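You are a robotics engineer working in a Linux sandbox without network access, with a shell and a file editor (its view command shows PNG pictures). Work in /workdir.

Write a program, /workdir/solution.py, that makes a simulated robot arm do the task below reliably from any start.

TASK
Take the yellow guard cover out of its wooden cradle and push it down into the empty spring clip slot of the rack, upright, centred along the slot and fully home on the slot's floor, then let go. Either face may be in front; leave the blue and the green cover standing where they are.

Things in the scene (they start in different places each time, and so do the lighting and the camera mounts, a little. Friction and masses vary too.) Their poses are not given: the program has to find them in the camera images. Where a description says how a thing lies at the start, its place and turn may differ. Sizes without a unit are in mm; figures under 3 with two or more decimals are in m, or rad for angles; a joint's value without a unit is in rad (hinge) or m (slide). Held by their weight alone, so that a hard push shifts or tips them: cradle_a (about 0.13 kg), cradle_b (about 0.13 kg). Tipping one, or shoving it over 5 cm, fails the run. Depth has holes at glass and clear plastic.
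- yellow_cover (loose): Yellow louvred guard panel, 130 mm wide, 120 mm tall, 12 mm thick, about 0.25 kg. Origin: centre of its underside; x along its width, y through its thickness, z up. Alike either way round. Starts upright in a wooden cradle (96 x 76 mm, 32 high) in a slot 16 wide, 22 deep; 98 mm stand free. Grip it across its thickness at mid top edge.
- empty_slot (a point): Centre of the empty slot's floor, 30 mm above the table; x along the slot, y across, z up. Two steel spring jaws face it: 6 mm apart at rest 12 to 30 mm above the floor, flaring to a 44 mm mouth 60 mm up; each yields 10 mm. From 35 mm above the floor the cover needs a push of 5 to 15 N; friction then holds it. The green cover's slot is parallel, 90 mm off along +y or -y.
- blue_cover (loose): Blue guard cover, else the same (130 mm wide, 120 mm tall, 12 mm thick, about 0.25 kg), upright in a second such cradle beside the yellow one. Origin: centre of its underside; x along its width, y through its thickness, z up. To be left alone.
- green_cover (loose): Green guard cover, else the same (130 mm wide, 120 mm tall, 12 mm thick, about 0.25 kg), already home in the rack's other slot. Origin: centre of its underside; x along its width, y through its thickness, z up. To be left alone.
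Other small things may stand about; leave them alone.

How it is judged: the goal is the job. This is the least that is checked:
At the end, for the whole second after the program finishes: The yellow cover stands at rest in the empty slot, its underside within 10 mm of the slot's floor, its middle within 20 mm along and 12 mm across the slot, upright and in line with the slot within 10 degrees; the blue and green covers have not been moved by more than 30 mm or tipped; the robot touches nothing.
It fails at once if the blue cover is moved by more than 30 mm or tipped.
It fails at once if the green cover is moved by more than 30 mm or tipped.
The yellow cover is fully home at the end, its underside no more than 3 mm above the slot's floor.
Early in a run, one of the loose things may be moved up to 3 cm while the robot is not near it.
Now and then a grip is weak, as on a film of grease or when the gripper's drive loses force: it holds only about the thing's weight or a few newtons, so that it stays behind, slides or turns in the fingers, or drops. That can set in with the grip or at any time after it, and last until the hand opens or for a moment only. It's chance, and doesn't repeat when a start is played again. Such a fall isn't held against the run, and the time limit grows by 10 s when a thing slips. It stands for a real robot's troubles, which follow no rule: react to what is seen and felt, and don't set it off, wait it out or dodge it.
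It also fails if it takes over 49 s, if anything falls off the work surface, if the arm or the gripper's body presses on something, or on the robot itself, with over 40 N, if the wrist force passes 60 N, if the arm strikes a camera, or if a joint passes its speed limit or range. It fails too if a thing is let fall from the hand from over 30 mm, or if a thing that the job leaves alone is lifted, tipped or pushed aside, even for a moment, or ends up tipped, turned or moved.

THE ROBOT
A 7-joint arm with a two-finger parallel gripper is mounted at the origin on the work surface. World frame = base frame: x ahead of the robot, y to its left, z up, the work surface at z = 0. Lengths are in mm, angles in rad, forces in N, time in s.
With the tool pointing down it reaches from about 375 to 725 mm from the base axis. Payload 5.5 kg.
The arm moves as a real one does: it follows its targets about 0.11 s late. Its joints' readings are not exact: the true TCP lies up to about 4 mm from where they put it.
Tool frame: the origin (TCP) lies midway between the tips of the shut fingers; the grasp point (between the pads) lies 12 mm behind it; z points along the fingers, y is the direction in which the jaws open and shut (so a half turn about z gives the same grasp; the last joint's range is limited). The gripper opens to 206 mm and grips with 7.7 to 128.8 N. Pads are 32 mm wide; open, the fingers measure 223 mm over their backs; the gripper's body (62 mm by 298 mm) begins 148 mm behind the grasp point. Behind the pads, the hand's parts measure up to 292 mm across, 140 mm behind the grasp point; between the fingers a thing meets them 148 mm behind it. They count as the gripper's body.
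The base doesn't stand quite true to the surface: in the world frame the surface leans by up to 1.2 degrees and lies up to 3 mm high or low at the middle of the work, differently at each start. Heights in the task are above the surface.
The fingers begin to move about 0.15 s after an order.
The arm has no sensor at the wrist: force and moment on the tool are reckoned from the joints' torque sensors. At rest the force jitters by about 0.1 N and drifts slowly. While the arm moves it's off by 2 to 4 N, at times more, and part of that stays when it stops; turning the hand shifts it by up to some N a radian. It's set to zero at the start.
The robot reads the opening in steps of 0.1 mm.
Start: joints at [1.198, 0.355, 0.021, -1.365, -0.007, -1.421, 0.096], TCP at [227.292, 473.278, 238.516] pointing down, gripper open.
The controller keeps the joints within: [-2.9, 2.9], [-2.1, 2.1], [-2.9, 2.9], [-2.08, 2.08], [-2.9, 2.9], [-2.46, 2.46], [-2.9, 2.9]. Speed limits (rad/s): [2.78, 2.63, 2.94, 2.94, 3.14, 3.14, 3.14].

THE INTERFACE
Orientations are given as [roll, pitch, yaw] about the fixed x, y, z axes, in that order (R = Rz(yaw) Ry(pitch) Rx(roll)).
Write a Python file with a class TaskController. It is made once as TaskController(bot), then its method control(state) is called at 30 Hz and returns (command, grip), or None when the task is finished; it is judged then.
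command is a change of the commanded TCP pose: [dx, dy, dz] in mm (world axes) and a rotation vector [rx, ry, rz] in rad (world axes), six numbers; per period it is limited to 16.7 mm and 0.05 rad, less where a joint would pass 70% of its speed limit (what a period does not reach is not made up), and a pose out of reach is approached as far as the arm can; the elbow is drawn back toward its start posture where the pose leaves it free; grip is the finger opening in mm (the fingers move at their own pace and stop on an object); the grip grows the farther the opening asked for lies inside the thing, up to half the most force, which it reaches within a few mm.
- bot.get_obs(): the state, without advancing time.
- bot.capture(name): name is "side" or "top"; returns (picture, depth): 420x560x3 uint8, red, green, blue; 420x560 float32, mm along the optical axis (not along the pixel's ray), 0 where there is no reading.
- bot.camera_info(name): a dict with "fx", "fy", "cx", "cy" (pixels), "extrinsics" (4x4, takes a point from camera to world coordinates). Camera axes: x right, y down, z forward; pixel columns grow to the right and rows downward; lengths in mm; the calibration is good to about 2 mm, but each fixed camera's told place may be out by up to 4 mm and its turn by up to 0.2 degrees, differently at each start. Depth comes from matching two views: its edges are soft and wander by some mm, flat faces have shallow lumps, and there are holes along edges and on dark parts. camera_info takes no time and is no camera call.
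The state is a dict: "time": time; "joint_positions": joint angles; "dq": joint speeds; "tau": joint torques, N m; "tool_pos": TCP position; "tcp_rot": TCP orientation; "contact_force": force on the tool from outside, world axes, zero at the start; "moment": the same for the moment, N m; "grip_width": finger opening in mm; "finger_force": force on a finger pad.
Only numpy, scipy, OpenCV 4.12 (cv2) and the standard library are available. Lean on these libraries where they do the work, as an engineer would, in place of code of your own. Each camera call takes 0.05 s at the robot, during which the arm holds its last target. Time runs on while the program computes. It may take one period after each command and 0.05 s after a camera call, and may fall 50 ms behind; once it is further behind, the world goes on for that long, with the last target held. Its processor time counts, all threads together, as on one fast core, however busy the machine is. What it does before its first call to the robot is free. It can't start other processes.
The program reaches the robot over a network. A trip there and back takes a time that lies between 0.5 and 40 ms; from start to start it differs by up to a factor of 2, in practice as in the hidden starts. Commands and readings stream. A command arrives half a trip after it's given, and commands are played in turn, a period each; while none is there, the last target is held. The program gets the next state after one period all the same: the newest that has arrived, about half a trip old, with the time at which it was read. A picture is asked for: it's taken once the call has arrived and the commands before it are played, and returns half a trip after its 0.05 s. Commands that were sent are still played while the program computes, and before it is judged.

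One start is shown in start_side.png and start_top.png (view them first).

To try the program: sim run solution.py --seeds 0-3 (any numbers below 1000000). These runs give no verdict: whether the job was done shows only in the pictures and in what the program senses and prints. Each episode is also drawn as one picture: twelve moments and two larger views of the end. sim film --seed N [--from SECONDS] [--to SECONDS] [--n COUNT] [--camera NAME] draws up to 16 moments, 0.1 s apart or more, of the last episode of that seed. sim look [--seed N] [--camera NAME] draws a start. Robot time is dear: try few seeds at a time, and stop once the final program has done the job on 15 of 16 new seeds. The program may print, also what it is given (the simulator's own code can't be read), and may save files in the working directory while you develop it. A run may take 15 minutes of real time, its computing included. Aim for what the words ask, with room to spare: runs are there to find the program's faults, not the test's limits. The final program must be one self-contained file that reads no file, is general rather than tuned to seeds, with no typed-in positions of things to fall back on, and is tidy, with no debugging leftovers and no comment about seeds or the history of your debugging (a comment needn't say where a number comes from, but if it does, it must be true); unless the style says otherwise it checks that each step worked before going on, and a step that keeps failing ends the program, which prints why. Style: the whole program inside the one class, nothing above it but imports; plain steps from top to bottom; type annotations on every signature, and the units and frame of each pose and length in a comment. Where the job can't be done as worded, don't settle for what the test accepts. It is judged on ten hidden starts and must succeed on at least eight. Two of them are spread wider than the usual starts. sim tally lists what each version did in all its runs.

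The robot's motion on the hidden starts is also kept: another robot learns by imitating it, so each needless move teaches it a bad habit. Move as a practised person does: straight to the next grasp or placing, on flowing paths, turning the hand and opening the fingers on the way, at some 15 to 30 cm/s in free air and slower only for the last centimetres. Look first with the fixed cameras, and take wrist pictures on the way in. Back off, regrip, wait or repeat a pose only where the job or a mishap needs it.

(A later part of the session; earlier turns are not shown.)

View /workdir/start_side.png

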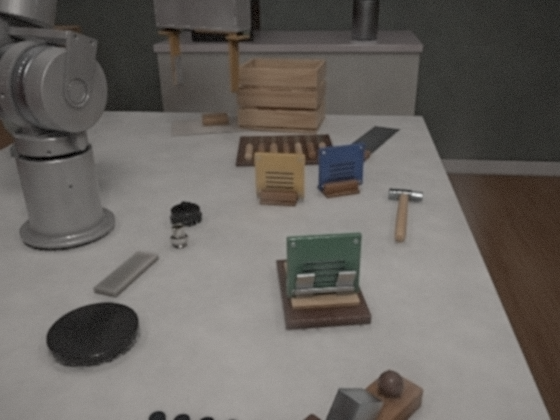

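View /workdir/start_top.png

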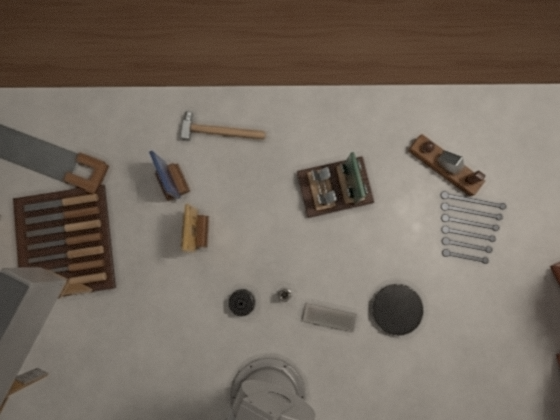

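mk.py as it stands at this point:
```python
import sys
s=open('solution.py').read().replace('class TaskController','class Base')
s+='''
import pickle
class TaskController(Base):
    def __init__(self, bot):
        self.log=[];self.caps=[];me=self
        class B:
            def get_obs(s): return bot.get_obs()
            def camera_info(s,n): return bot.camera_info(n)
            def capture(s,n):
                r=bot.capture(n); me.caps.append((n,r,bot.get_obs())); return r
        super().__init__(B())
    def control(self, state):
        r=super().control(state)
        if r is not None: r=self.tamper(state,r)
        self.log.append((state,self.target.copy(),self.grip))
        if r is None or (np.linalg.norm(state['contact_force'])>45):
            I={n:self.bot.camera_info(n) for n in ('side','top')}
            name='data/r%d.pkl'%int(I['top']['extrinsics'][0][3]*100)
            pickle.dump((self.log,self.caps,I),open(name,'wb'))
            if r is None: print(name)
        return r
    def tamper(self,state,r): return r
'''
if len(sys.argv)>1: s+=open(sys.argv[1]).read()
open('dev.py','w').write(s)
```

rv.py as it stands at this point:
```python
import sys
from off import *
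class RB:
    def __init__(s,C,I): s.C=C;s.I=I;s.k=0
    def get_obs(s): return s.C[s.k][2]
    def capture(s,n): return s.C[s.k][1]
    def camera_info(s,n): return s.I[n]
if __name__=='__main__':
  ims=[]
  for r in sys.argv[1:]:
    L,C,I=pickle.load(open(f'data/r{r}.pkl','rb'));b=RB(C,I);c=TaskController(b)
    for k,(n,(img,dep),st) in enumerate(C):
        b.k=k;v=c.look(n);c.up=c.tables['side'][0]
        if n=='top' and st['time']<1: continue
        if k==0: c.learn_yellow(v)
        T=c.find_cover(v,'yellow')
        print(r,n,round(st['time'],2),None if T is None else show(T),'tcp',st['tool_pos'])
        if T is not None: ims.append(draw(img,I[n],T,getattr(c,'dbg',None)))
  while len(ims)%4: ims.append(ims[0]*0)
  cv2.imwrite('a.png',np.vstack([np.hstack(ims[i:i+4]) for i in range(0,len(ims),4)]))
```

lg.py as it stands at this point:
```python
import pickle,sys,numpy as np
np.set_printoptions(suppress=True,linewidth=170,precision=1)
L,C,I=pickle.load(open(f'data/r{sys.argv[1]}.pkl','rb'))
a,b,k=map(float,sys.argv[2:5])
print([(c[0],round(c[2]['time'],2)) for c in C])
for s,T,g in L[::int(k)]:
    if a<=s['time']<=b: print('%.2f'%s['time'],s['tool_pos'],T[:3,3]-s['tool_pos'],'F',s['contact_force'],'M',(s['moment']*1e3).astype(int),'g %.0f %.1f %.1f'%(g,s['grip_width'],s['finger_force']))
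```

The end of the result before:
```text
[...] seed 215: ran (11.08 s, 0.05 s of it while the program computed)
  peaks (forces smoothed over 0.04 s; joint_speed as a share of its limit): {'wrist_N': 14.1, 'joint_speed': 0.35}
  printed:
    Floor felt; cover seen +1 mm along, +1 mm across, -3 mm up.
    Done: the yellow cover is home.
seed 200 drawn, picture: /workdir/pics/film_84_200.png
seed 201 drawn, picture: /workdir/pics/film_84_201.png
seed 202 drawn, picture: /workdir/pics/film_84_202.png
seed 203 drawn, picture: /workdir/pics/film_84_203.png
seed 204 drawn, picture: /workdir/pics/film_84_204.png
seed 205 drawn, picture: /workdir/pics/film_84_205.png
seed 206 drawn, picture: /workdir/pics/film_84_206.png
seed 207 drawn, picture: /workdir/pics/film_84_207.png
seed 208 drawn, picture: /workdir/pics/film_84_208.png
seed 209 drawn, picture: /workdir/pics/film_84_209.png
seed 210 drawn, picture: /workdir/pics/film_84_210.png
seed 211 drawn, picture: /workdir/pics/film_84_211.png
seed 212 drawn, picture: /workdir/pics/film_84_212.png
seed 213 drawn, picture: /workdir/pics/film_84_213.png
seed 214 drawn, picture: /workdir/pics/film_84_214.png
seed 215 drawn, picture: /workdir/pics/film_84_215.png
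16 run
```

```bash
cd /workdir; python3 mk.py dbg.txt; for s in 203 205 209; do sim run dev.py --seeds $s | grep -v -E "drawn|1 run"; done | tee o.txt; python3 rv.py $(grep -o 'data/r[0-9]*' o.txt | cut -c7-)
```

View /workdir/a.png

```text
seed 203: ran (10.37 s, 0.06 s of it while the program computed)
  peaks (forces smoothed over 0.04 s; joint_speed as a share of its limit): {'wrist_N': 38.21, 'joint_speed': 0.25}
  printed:
    hold [ 3.6  0.5 -1.5] exp z -1.7 roll 0.5 yaw -1.1
    t 8.2 push True end 1.7 maxF [ 2.9  2.5 13.7] ff 21 slide [0.4 1.4 2.3]
    final [ 3.8  0.5 -3.4] -0.4
    Floor felt; cover seen +4 mm along, +1 mm across, -3 mm up.
    Done: the yellow cover is home.
    data/r38419.pkl
seed 205: ran (11.03 s, 0.06 s of it while the program computed)
  peaks (forces smoothed over 0.04 s; joint_speed as a share of its limit): {'wrist_N': 35.53, 'joint_speed': 0.22}
  printed:
    hold [ 0.8  5.8 -2.4] exp z -1.6 roll 0.1 yaw -0.2
    t 8.9 push True end 0.5 maxF [2.8 2.2 7.4] ff 21 slide [-1.  -1.2  0.7]
    final [1.4 1.7 1.2] 0.8
    Floor felt; cover seen +1 mm along, +2 mm across, +1 mm up.
    Done: the yellow cover is home.
    data/r39123.pkl
seed 209: ran (10.98 s, 0.06 s of it while the program computed)
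  peaks (forces smoothed over 0.04 s; joint_speed as a share of its limit): {'wrist_N': 40.2, 'joint_speed': 0.22}
  printed:
    hold [-1.1  3.6 -2.8] exp z -1.6 roll 1.5 yaw 0.6
    t 8.9 push True end -0.3 maxF [ 2.3  1.7 23. ] ff 21 slide [ 0.9 -1.1  3.3]
    final [2.5 1.7 0.2] 1.1
    Floor felt; cover seen +2 mm along, +2 mm across, +0 mm up.
    Done: the yellow cover is home.
    data/r39598.pkl
38419 side 0.06 [389.9 354.6  99.7] [ 4.4 -0.7 26.1] tcp [227.1 472.9 238.1]
38419 side 0.12 [389.6 354.   99.8] [ 2.2 -1.3 24.4] tcp [227.1 472.9 238.1]
38419 side 1.72 [390.2 355.4  97.3] [ 4.  -1.5 27. ] tcp [390.3 349.5 155.3]
38419 side 5.78 [682.5 -65.3 198.9] [-1.8 -0.4 -9.2] tcp [686.1 -65.5 197.4]
38419 side 8.35 [694.6 -66.2 117.6] [  0.2  -0.1 -10.9] tcp [695.6 -66.2 120.8]
39123 side 0.06 [422.7 381.9  94.4] [-0.3 -0.3 -8.8] tcp [227.1 472.9 238.1]
39123 side 0.12 [422.9 380.4  95.8] [ 1.9  0.9 -5.4] tcp [227.1 472.9 238.1]
39123 side 2.05 [422.9 381.1  94.7] [ 0.2  0.3 -7.4] tcp [423.5 376.9 161.3]
39123 side 6.15 [ 487.6 -154.9  197.4] [ 0.4 -0.6 -8.9] tcp [ 489.3 -149.2  195. ]
39123 side 9.02 [ 492.6 -149.2  116.4] [-0.6 -1.2 -9.6] tcp [ 492.6 -144.9  113.9]
39598 side 0.06 [489.1 202.5 103.1] [-1.1 -1.2  9.3] tcp [227.1 472.9 238.1]
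39598 side 0.13 [489.3 202.2 103.4] [-0.1 -1.3 10.1] tcp [227.1 472.9 238.1]
39598 side 2.36 [489.3 202.1 103.6] [ 2.5 -0.7  9. ] tcp [490.  196.5 164.1]
39598 side 5.97 [ 424.8 -148.8  204.7] [ -0.7  -0.8 -16.6] tcp [ 424.8 -145.1  201.9]
39598 side 8.97 [ 428.  -145.3  122.8] [ -1.9  -0.5 -16.3] tcp [ 425.  -142.4  120.6]
```

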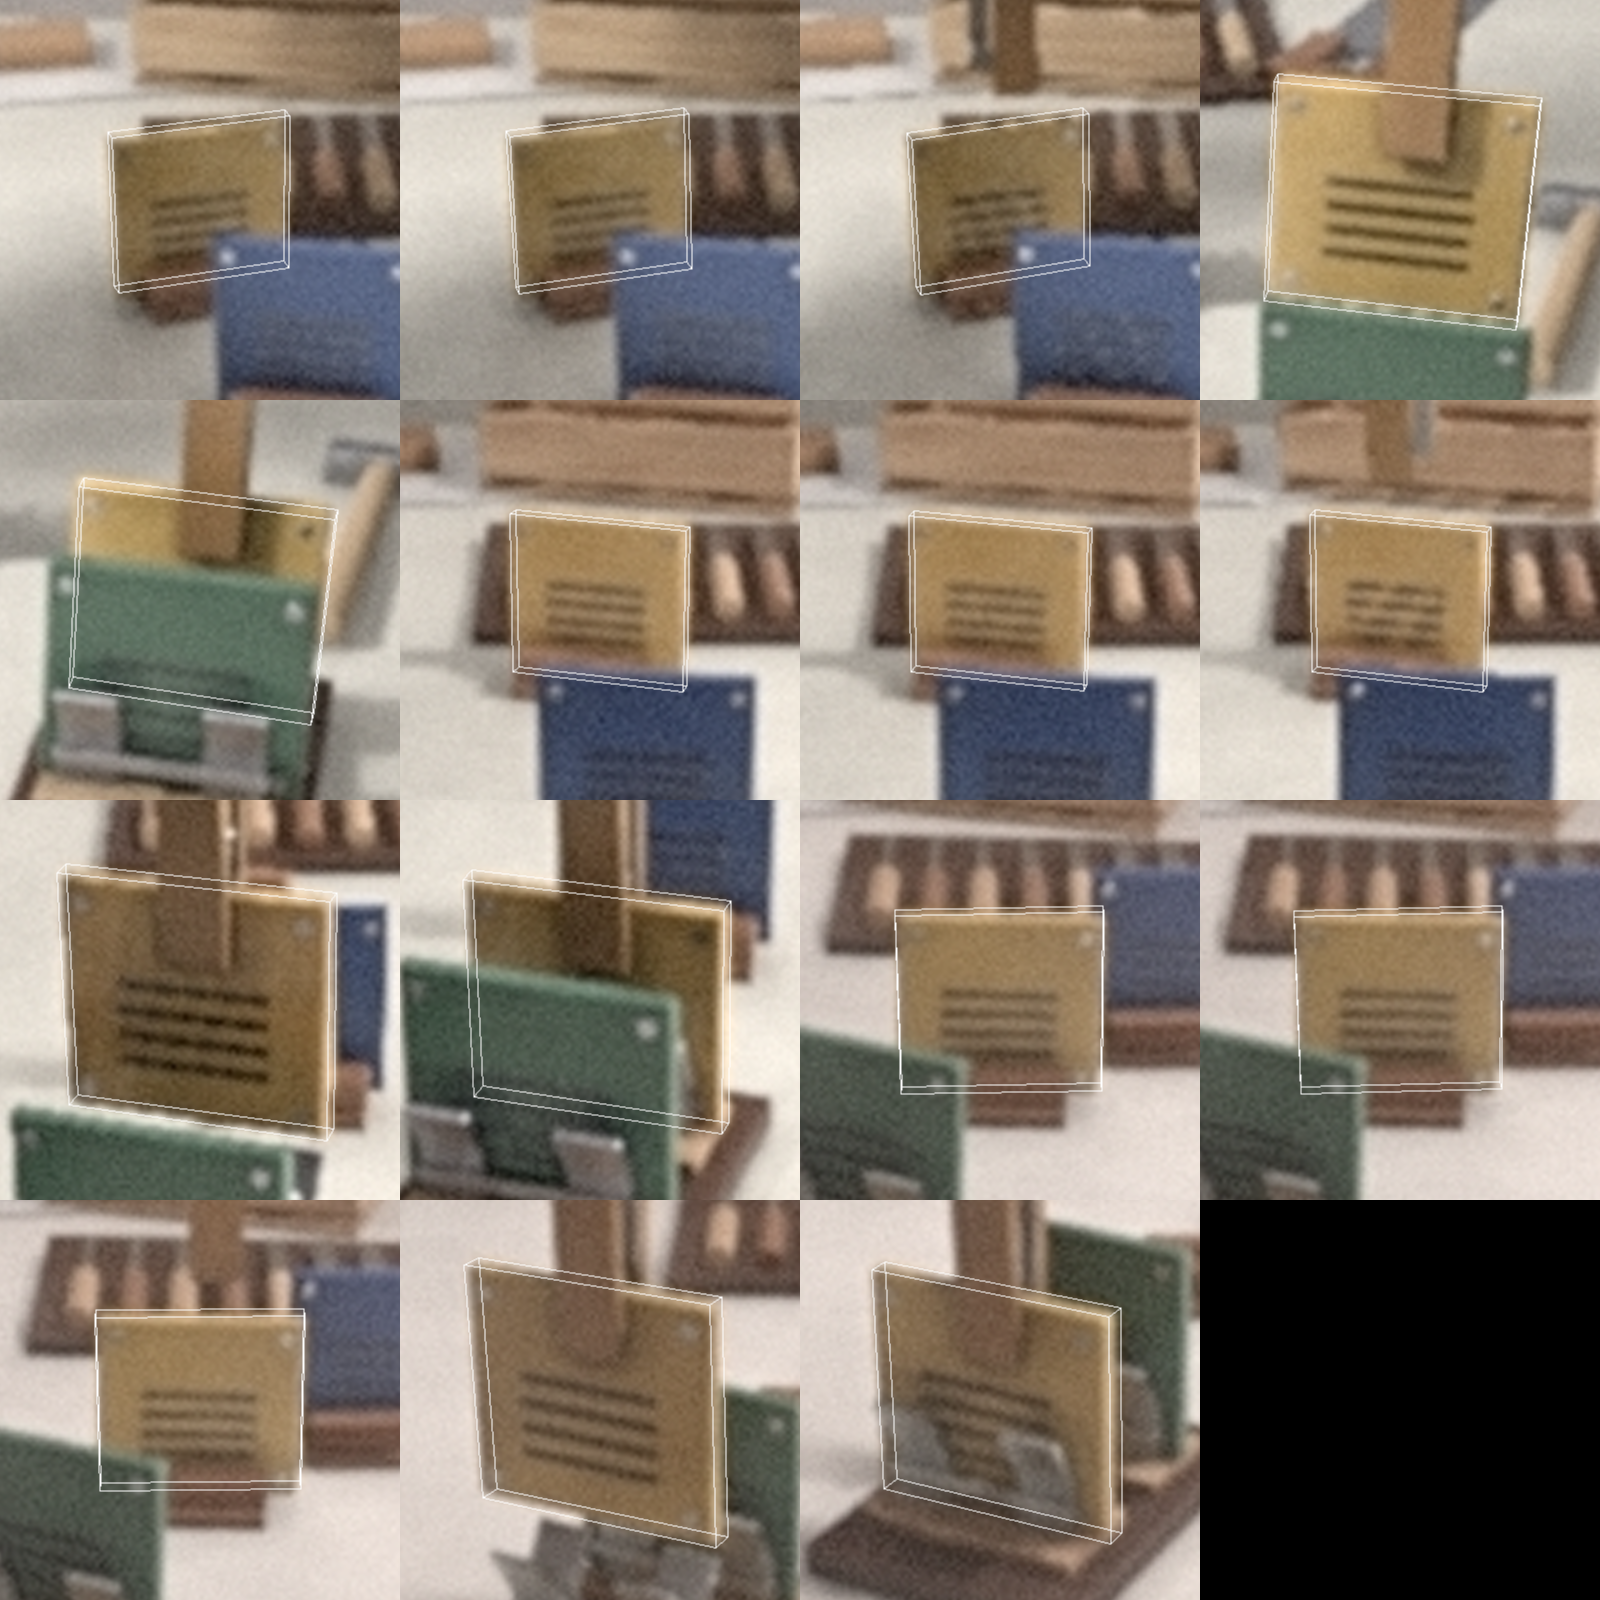

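View /workdir/pics/film_84_209.png

View /workdir/pics/film_84_205.png

View /workdir/pics/film_84_203.png

```bash
cd /workdir; python3 lg.py 39598 6.5 7.6 1 | cut -c1-130; python3 lg.py 39598 8.7 9.3 1 | cut -c1-130
```

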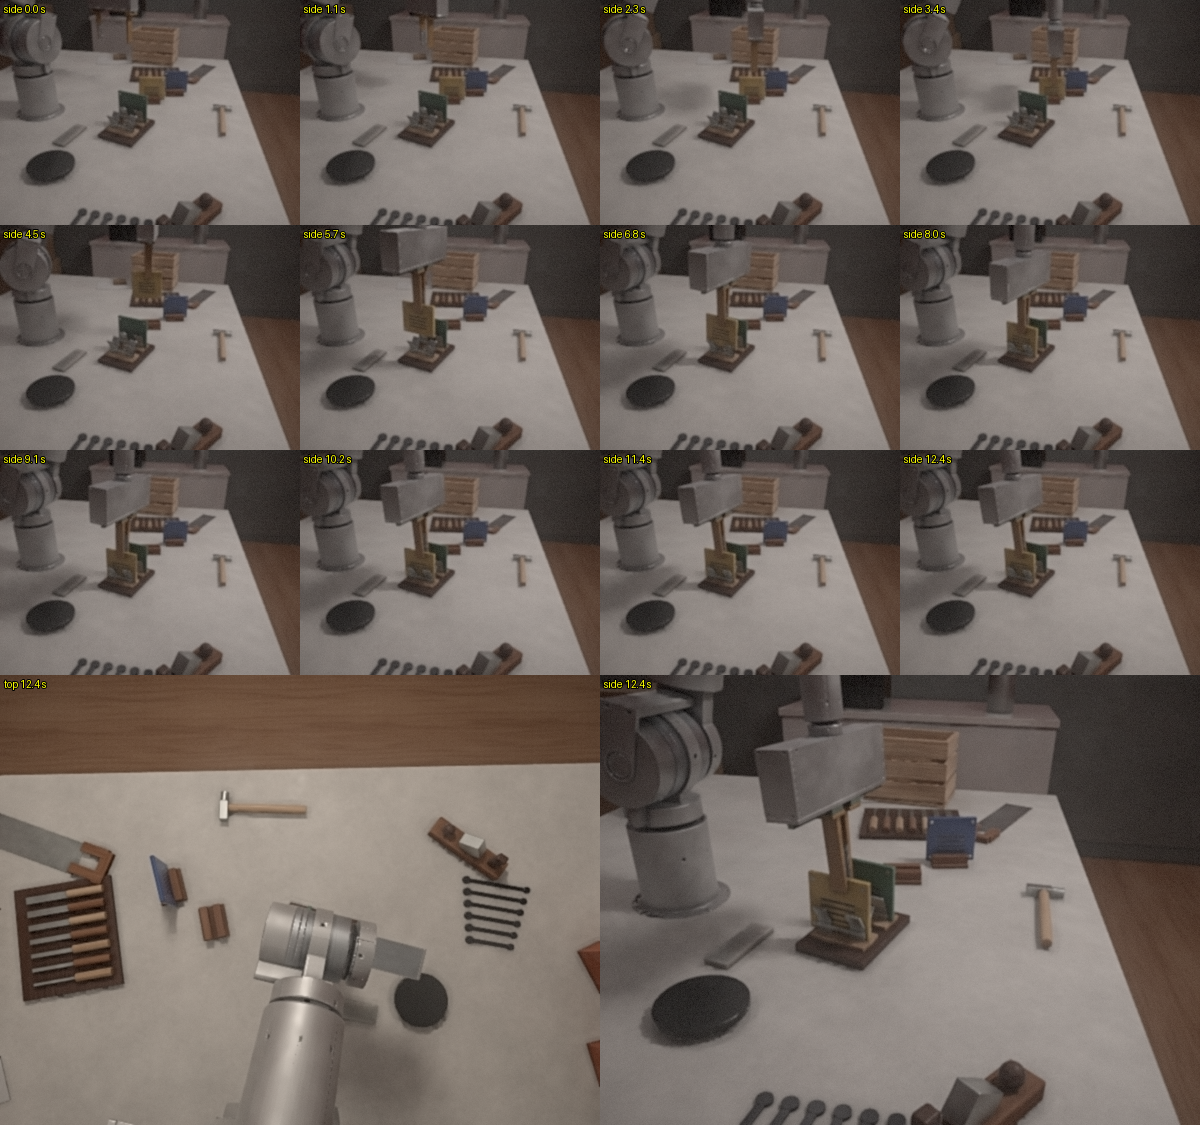

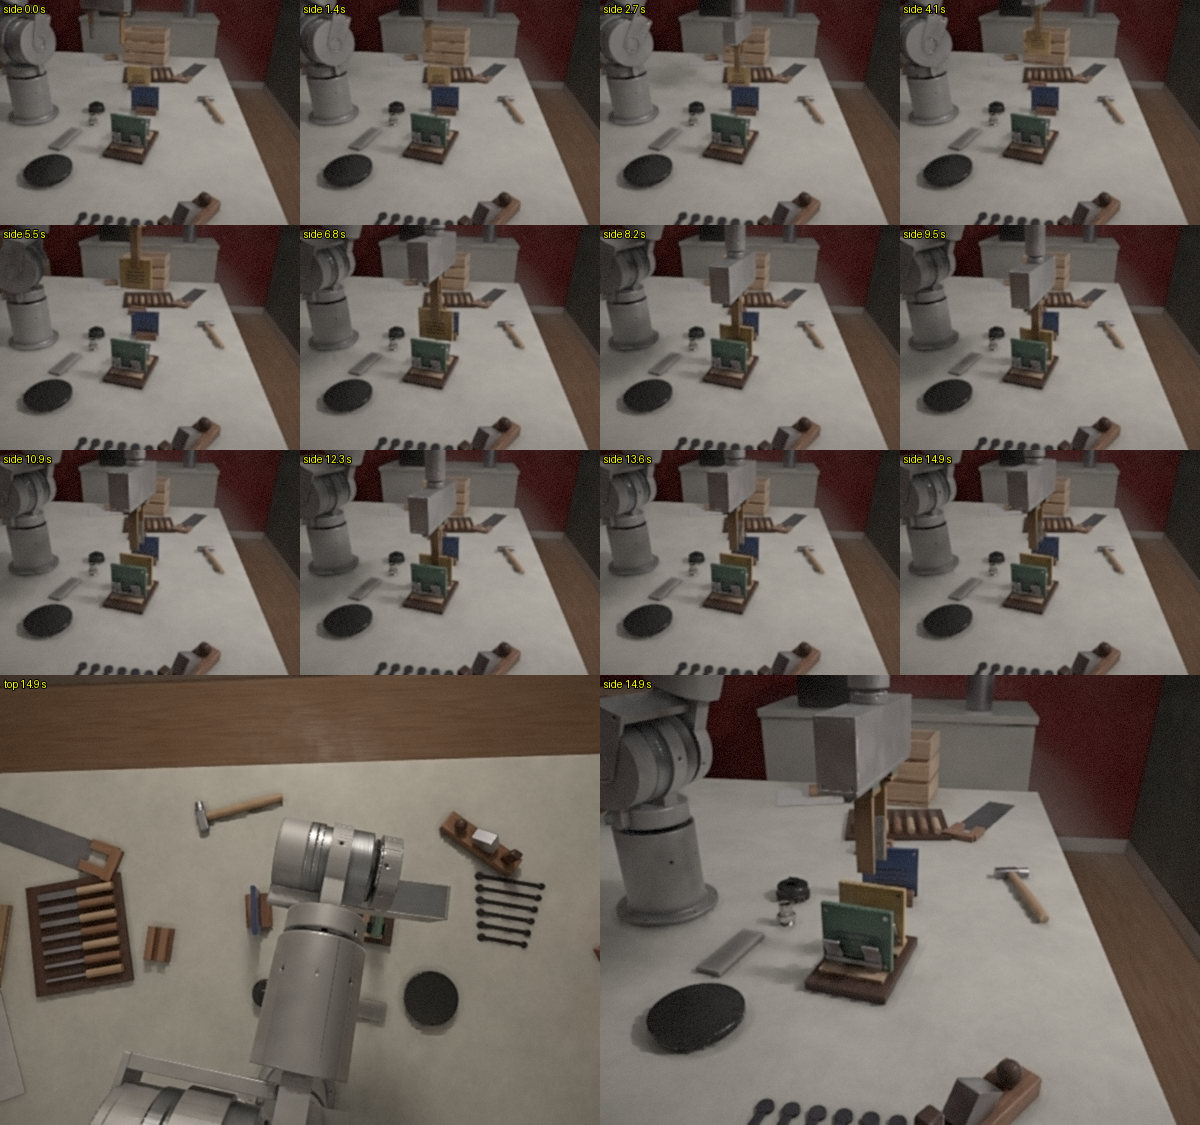

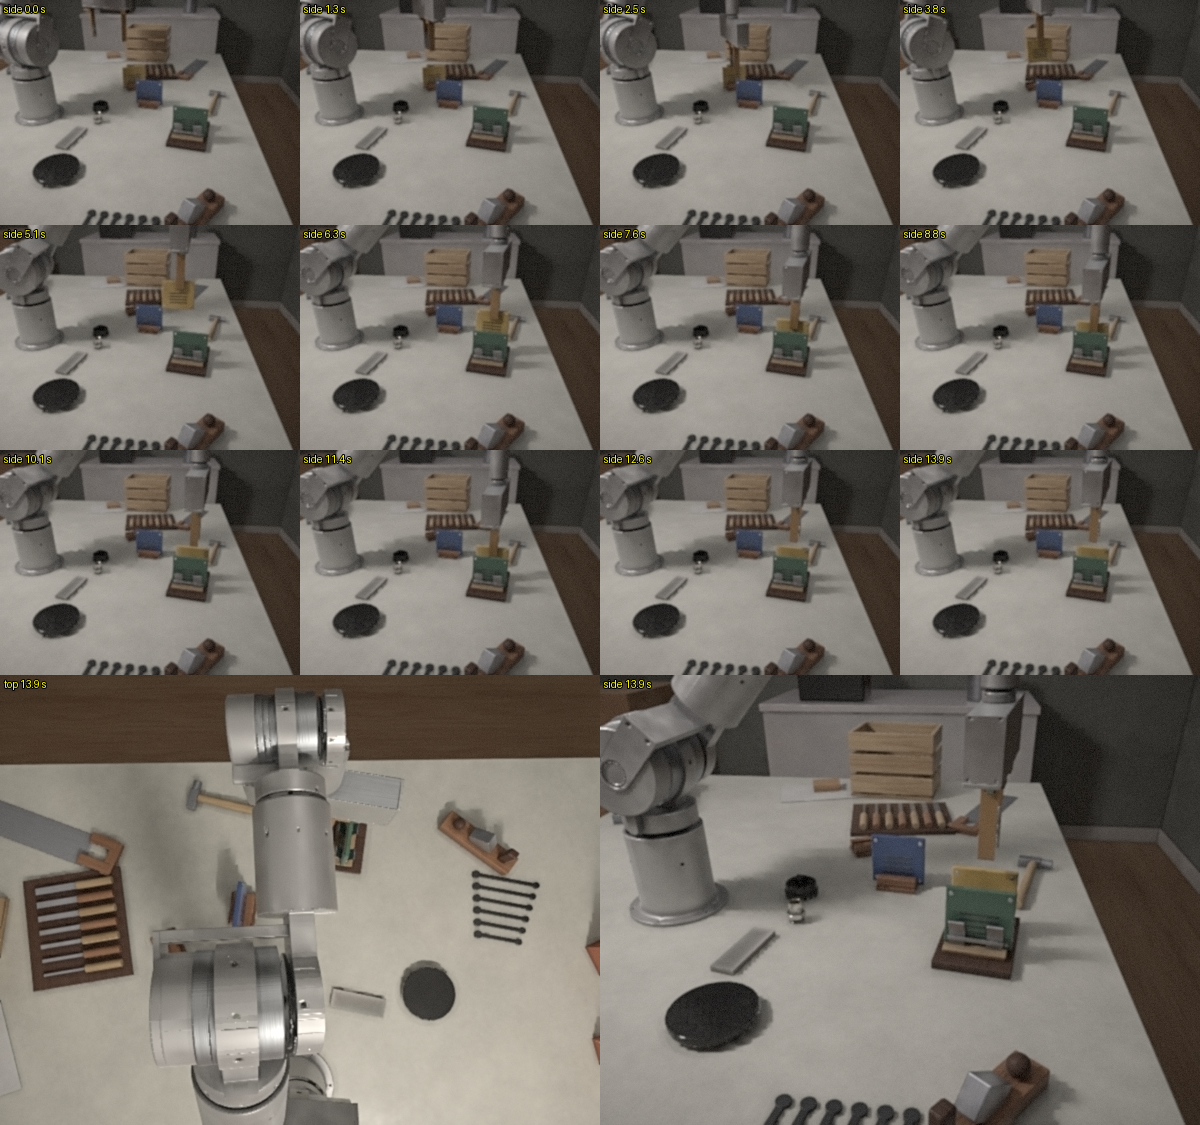

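```text
[('side', 0.06), ('side', 0.13), ('top', 0.2), ('side', 2.36), ('side', 5.97), ('side', 8.97)]
6.50 [ 422.4 -140.   166. ] [ 3.2 -2.3 -2.9] F [ 1.5 -0.7 -3.1] M [ 263   99 -576] g 0 11.8 64.0
6.53 [ 423.2 -140.4  165.3] [ 2.4 -1.9 -3.4] F [ 1.6 -0.6 -2.9] M [ 167   62 -462] g 0 11.8 64.0
6.57 [ 424.4 -140.9  165. ] [ 1.2 -1.4 -4.2] F [ 2.3 -0.5 -1.8] M [ 151  -51 -422] g 0 11.8 64.0
6.60 [ 425.7 -141.4  164.7] [-0.2 -0.9 -5.1] F [ 2.2 -0.5 -1.4] M [ 117 -146 -310] g 0 11.8 64.0
6.63 [ 426.8 -141.8  164.3] [-1.3 -0.5 -5.8] F [ 2.5 -0.9 -1.3] M [ 114 -164 -368] g 0 11.8 64.0
6.67 [ 427.4 -142.1  163.7] [-1.9 -0.2 -6.4] F [ 2.5 -0.7 -1.1] M [ 107 -162 -330] g 0 11.8 64.0
6.70 [ 427.7 -142.2  162.8] [-2.2 -0.1 -6.7] F [ 2.4 -1.  -1. ] M [ 178 -178 -383] g 0 11.8 64.0
6.73 [ 427.6 -142.3  161.6] [-2.1 -0.1 -6.7] F [ 2.4 -0.7 -0.9] M [ 206 -171 -389] g 0 11.8 64.0
6.77 [ 427.2 -142.2  160.3] [-1.7 -0.1 -6.5] F [ 2.4 -0.9 -1. ] M [ 238 -158 -460] g 0 11.8 64.0
6.80 [ 426.7 -142.1  158.9] [-1.3 -0.2 -6.3] F [ 1.9 -1.2 -0.4] M [  99 -149 -467] g 0 11.8 64.0
6.83 [ 426.2 -142.2  157.5] [-0.8 -0.1 -6. ] F [ 1.8 -2.8  1. ] M [-733   24 -493] g 0 11.8 64.0
6.87 [ 425.9 -142.4  156.2] [-0.4  0.1 -5.9] F [ 1.4 -3.5  1.5] M [-817   13 -484] g 0 11.8 64.1
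6.90 [ 425.6 -142.6  154.9] [-0.2  0.3 -5.7] F [ 1.3 -2.6  3.2] M [-409 -102 -522] g 0 11.8 64.0
6.93 [ 425.5 -142.5  153.6] [-0.1  0.2 -5.7] F [ 1.5 -1.4  4.1] M [ -70  -38 -619] g 0 11.8 64.0
6.97 [ 425.5 -142.4  152.5] [-0.2  0.1 -5.7] F [ 1.3 -1.4  4.7] M [ -86   -4 -627] g 0 11.8 64.0
7.00 [ 425.6 -142.3  151.3] [-0.3 -0.1 -5.7] F [ 1.2 -1.8  5.4] M [-103   36 -689] g 0 11.8 64.0
7.03 [ 425.8 -142.2  150.2] [-0.5 -0.2 -5.8] F [ 0.9 -1.4 19.7] M [-127  337 -716] g 0 11.8 64.0
7.07 [ 425.9 -142.2  149.1] [-0.6 -0.2 -5.8] F [ 0.1 -2.1 -1.4] M [-109  271 -726] g 0 11.8 64.0
7.10 [ 425.9 -142.1  147.9] [-0.6 -0.2 -5.8] F [ 0.9 -2.1 -0.6] M [-218  -19 -729] g 0 11.8 64.0
7.13 [ 425.9 -142.1  146.7] [-0.6 -0.3 -5.7] F [ 1.6 -1.9  0.1] M [-263  -92 -723] g 0 11.8 64.0
7.17 [ 425.7 -142.   145.4] [-0.5 -0.4 -5.6] F [ 1.9 -2.   0. ] M [-319  -56 -762] g 0 11.8 64.0
7.20 [ 425.6 -142.   144.1] [-0.3 -0.4 -5.1] F [ 1.9 -1.8 -0.1] M [-330  -49 -734] g 0 11.8 64.0
7.23 [ 425.4 -142.   142.9] [-0.2 -0.4 -5.1] F [ 2.3 -1.9 -0.4] M [-367   30 -809] g 11 11.8 64.0
7.27 [ 425.3 -142.   141.7] [-0.1 -0.4 -5. ] F [ 1.8 -1.9 -0.2] M [-340   11 -741] g 11 11.8 64.0
7.30 [ 425.2 -142.   140.5] [-0.  -0.4 -4.9] F [ 1.5 -2.  -0.2] M [-318    8 -731] g 11 11.8 64.0
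7.33 [ 425.2 -142.   139.4] [ 0.  -0.4 -4.8] F [ 1.4 -1.7 -0.1] M [-311   57 -721] g 11 11.8 64.0
7.37 [ 425.2 -142.   138.4] [ 0.  -0.4 -4.7] F [ 1.1 -1.4 -0.3] M [-339  139 -660] g 11 11.8 64.0
7.40 [ 425.2 -142.   137.3] [-0.  -0.4 -4.5] F [ 1.2 -1.5 -0.4] M [-350  178 -691] g 11 11.8 64.0
7.43 [ 425.3 -142.   136.3] [-0.1 -0.4 -4.3] F [ 1.6 -2.1 -0.7] M [-367  212 -836] g 11 11.8 64.1
7.47 [ 425.3 -142.   135.3] [-0.1 -0.4 -4. ] F [ 2.1 -2.1 -0.4] M [-331  -65 -814] g 11 12.0 23.8
7.50 [ 425.4 -142.   134.4] [-0.2 -0.4 -3.8] F [ 2.  -1.8 -0.6] M [-175   62 -829] g 11 12.0 21.0
7.53 [ 425.3 -142.   133.5] [-0.2 -0.5 -3.5] F [ 2.1 -2.1 -0.6] M [-198   53 -888] g 11 12.0 20.8
7.57 [ 425.3 -142.   132.7] [-0.2 -0.5 -3.3] F [ 2.2 -2.1 -0.5] M [-194   54 -882] g 11 12.0 20.8
7.60 [ 425.3 -142.   131.9] [-0.1 -0.5 -3.1] F [ 2.1 -2.3 -0.7] M [-232  115 -928] g 11 12.0 20.8
[('side', 0.06), ('side', 0.13), ('top', 0.2), ('side', 2.36), ('side', 5.97), ('side', 8.97)]
8.70 [ 425.1 -142.1  121.5] [-0.1 -0.4 -0.8] F [ 1.9 -3.  -0.1] M [-114  -60 -959] g 11 12.0 20.8
8.73 [ 425.1 -142.1  121.4] [-0.1 -0.4 -0.8] F [ 2.1 -3.  -0.1] M [-115  -59 -974] g 11 12.0 20.8
8.77 [ 425.1 -142.1  121.2] [-0.1 -0.4 -0.8] F [ 2.3 -2.9 -0.1] M [ -111   -63 -1001] g 11 12.0 20.9
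8.80 [ 425.1 -142.1  121. ] [-0.1 -0.4 -0.8] F [ 2.3 -3.   0. ] M [-110  -61 -997] g 11 12.0 20.8
8.83 [ 425.1 -142.1  120.8] [-0.1 -0.4 -0.8] F [ 2.1 -3.  -0.2] M [-132  -31 -975] g 11 12.0 20.9
8.87 [ 425.  -142.2  120.7] [ 0.  -0.3  0. ] F [-0.4 -2.3 14.5] M [  79  662 -972] g 24 12.0 21.0
8.90 [ 425.  -142.3  120.7] [ 0.1 -0.2  0. ] F [-1.2 -0.5 26.6] M [ 591  965 -982] g 24 12.0 21.4
9.00 [ 425.  -142.4  120.6] [ 0.  -0.1  0.1] F [-9.3  3.8 42.4] M [1919 3470 -963] g 24 12.0 21.4
9.03 [ 425.1 -142.4  120.6] [-0.  -0.1  0.1] F [-7.5  3.1 40. ] M [1745 2928 -968] g 24 12.0 21.4
9.07 [ 425.1 -142.4  120.5] [-0.1 -0.1  0.2] F [ 0.7 -1.5  0.4] M [ 242  172 -630] g 24 14.9 0.0
9.10 [ 425.1 -142.2  120.4] [-0.  -0.3  2.3] F [ 1.5 -1.7 -0.2] M [ 217   53 -638] g 56 19.4 0.0
9.13 [ 425.  -142.   120.3] [ 0.1 -0.4  5.3] F [ 2.1 -2.1  0.4] M [ 224  -17 -686] g 56 21.7 0.0
9.17 [ 425.  -141.9  120.1] [ 0.2 -0.6  9.1] F [ 2.2 -1.8  0.4] M [ 251  -37 -653] g 56 22.9 0.0
9.20 [ 425.  -141.9  120.1] [ 0.2 -0.5 13.6] F [ 2.8 -2.   0.4] M [ 185 -101 -630] g 56 23.4 0.0
9.23 [ 425.  -142.   120.3] [ 0.2 -0.4 18.7] F [ 4.1 -2.5 -0.6] M [ 121 -239 -616] g 56 23.8 0.0
9.27 [ 424.  -141.9  121.3] [ 1.4 -0.5 23.9] F [ 3.6 -2.5 -2.1] M [  81 -107 -679] g 56 23.9 0.0
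9.30 [ 422.1 -141.5  123.4] [ 3.3 -0.8 28.8] F [ 2.8 -1.4 -3.8] M [ -30  198 -692] g 56 26.9 0.0
```

```bash
cd /workdir; cat > ev2.py <<'E'
from rv import *
import glob
def meas(v,slot):
    x,y,z=((v['points'][v['in_reach']&~v['hand']&(v['height']>105)&(v['height']<215)]-slot[:3,3])@slot[:3,:3]).T
    m=(abs(y)<14)&(abs(x)<95);x,z=x[m],z[m]
    S=[z[abs(x-s*43)<15] for s in (-1,1)]
    return np.array([np.percentile(s,95)-36 for s in S]+[np.percentile(x,[2,98]).mean()]+[len(s) for s in S])
ims=[]
for f in sorted(glob.glob('data/r*.pkl')):
    L,C,I=pickle.load(open(f,'rb'))
    if len(C)<6 or C[2][0]!='top' or C[-1][0]!='side': continue
    b=RB(C,I);c=TaskController(b);V=[]
    for b.k in range(len(C)): V.append(c.look(C[b.k][0]))
    c.up=c.tables['side'][0];c.learn_yellow(V[1]);slot=c.find_slot(V[:2],V[2]);o=[]
    for v in V[-2:]:
        l=(v['points']-slot[:3,3])@slot[:3,:3];m=v['valid']&~v['hand']&(abs(l[...,0])<55)&(abs(l[...,1]+6)<10)&(l[...,2]>0)&(l[...,2]<(105 if v is V[-2] else 28))
        o+=list(np.percentile(v['hsv'][0][m],[10,50,90])-c.colours['yellow'][0]-6) if m.any() else [0,0,0]
    print(f,meas(V[-1],slot),np.array(o))
    if f[6:11] in('39598','39123','38419'):
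        for k in(-2,-1): ims.append(draw(C[k][1][0]*c.coloured(V[k],'yellow')[...,None],I['side'],c.find_cover(V[k],'yellow'),None,3))
cv2.imwrite('a.png',np.hstack(ims))
E
python3 ev2.py
```

View /workdir/a.png

```text
data/r35121.pkl [ -7.3  -4.7  -0.4 171.  181. ] [-3.8 -2.5 -1.3 -3.  -2.3 -1.6]
data/r36794.pkl [ -5.2  -4.7   0.4 449.  502. ] [-2.5 -1.   0.1 -2.  -1.1  0. ]
data/r36890.pkl [ -0.4  -4.8  -3.7 312.  230. ] [-5.4 -3.  -1.4 -3.9 -2.7 -1.7]
data/r36970.pkl [ -2.3  -5.4   2.1 363.  400. ] [-1.3 -0.5 -0.  -1.  -0.4 -0.1]
data/r37812.pkl [ -7.4  -5.7   0.4 336.  353. ] [-3.8 -2.4 -1.5 -4.3 -2.9 -1.4]
data/r37897.pkl [ -3.8  -1.7  -1.5 281.  311. ] [-0.6  0.4  1.2  0.   0.8  1.4]
data/r38027.pkl [ -5.9  -6.7   1.5 222.  209. ] [0.2 3.7 7.9 2.9 4.7 6.5]
data/r38419.pkl [ -7.8  -5.5   0.8 203.  220. ] [0.8 1.7 2.5 1.3 2.5 4.6]
data/r38447.pkl [ -6.4  -4.9  -0.4 227.  234. ] [-0.3  0.5  1.1  0.1  0.6  1.7]
data/r38857.pkl [ -4.3  -5.8  -0.2 397.  416. ] [-3.6 -2.4 -1.4 -2.8 -1.9 -1. ]
data/r39123.pkl [ -5.9  -4.5   0.7 273.  313. ] [-2.3 -0.2  2.5  0.7  1.9  3.1]
data/r39448.pkl [ -5.7  -6.3  -1.3 371.  313. ] [-1.  -0.1  0.5 -0.8 -0.   0.4]
data/r39598.pkl [ -6.6  -6.2   2.3 229.  311. ] [-4.7 -3.5 -2.3 -3.3 -2.  -1.1]
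data/r39664.pkl [ -4.4  -7.2   0.6 343.  312. ] [-5.6 -3.7 -2.  -4.4 -3.3 -2.1]
data/r40024.pkl [ -5.   -7.3  -4.7 287.  287. ] [-0.5  0.5  1.3 -0.4  1.   1.6]
data/r40559.pkl [ -4.4  -5.6  -0.3 297.  232. ] [0.5 2.4 5.1 3.4 5.2 7.5]
data/r40753.pkl [ -3.7  -1.7   1.  287.  281. ] [-2.7 -1.5 -0.9 -2.3 -1.7 -1. ]
data/r41418.pkl [ -7.3  -4.3  -0.6 264.  345. ] [-2.9 -1.4 -0.5 -1.4 -0.6  0. ]
```

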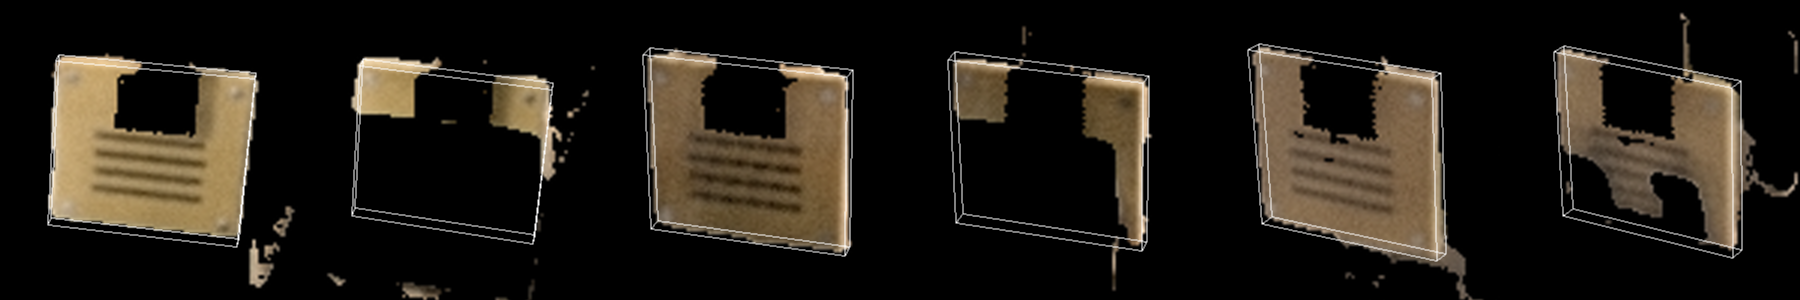

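```bash
cd /workdir; python3 - <<'E'
import cv2,numpy as np,glob
a=cv2.imread('pics/film_84_209.png');b=cv2.imread([f for f in glob.glob('pics/film_*_209.png') if '_84_' not in f][0])
t=[a[r*225+70:r*225+150,c*300+85:c*300+165] for r,c in((1,1),(1,2),(1,3),(2,0),(2,1),(2,2))]+[x[815:975,770:930] for x in(a,b)]
t=[cv2.convertScaleAbs(cv2.resize(x,(400,400),interpolation=cv2.INTER_CUBIC),alpha=1.7) for x in t]
cv2.imwrite('a.png',np.vstack([np.hstack(t[:4]),np.hstack(t[4:])]))
E
```

View /workdir/a.png

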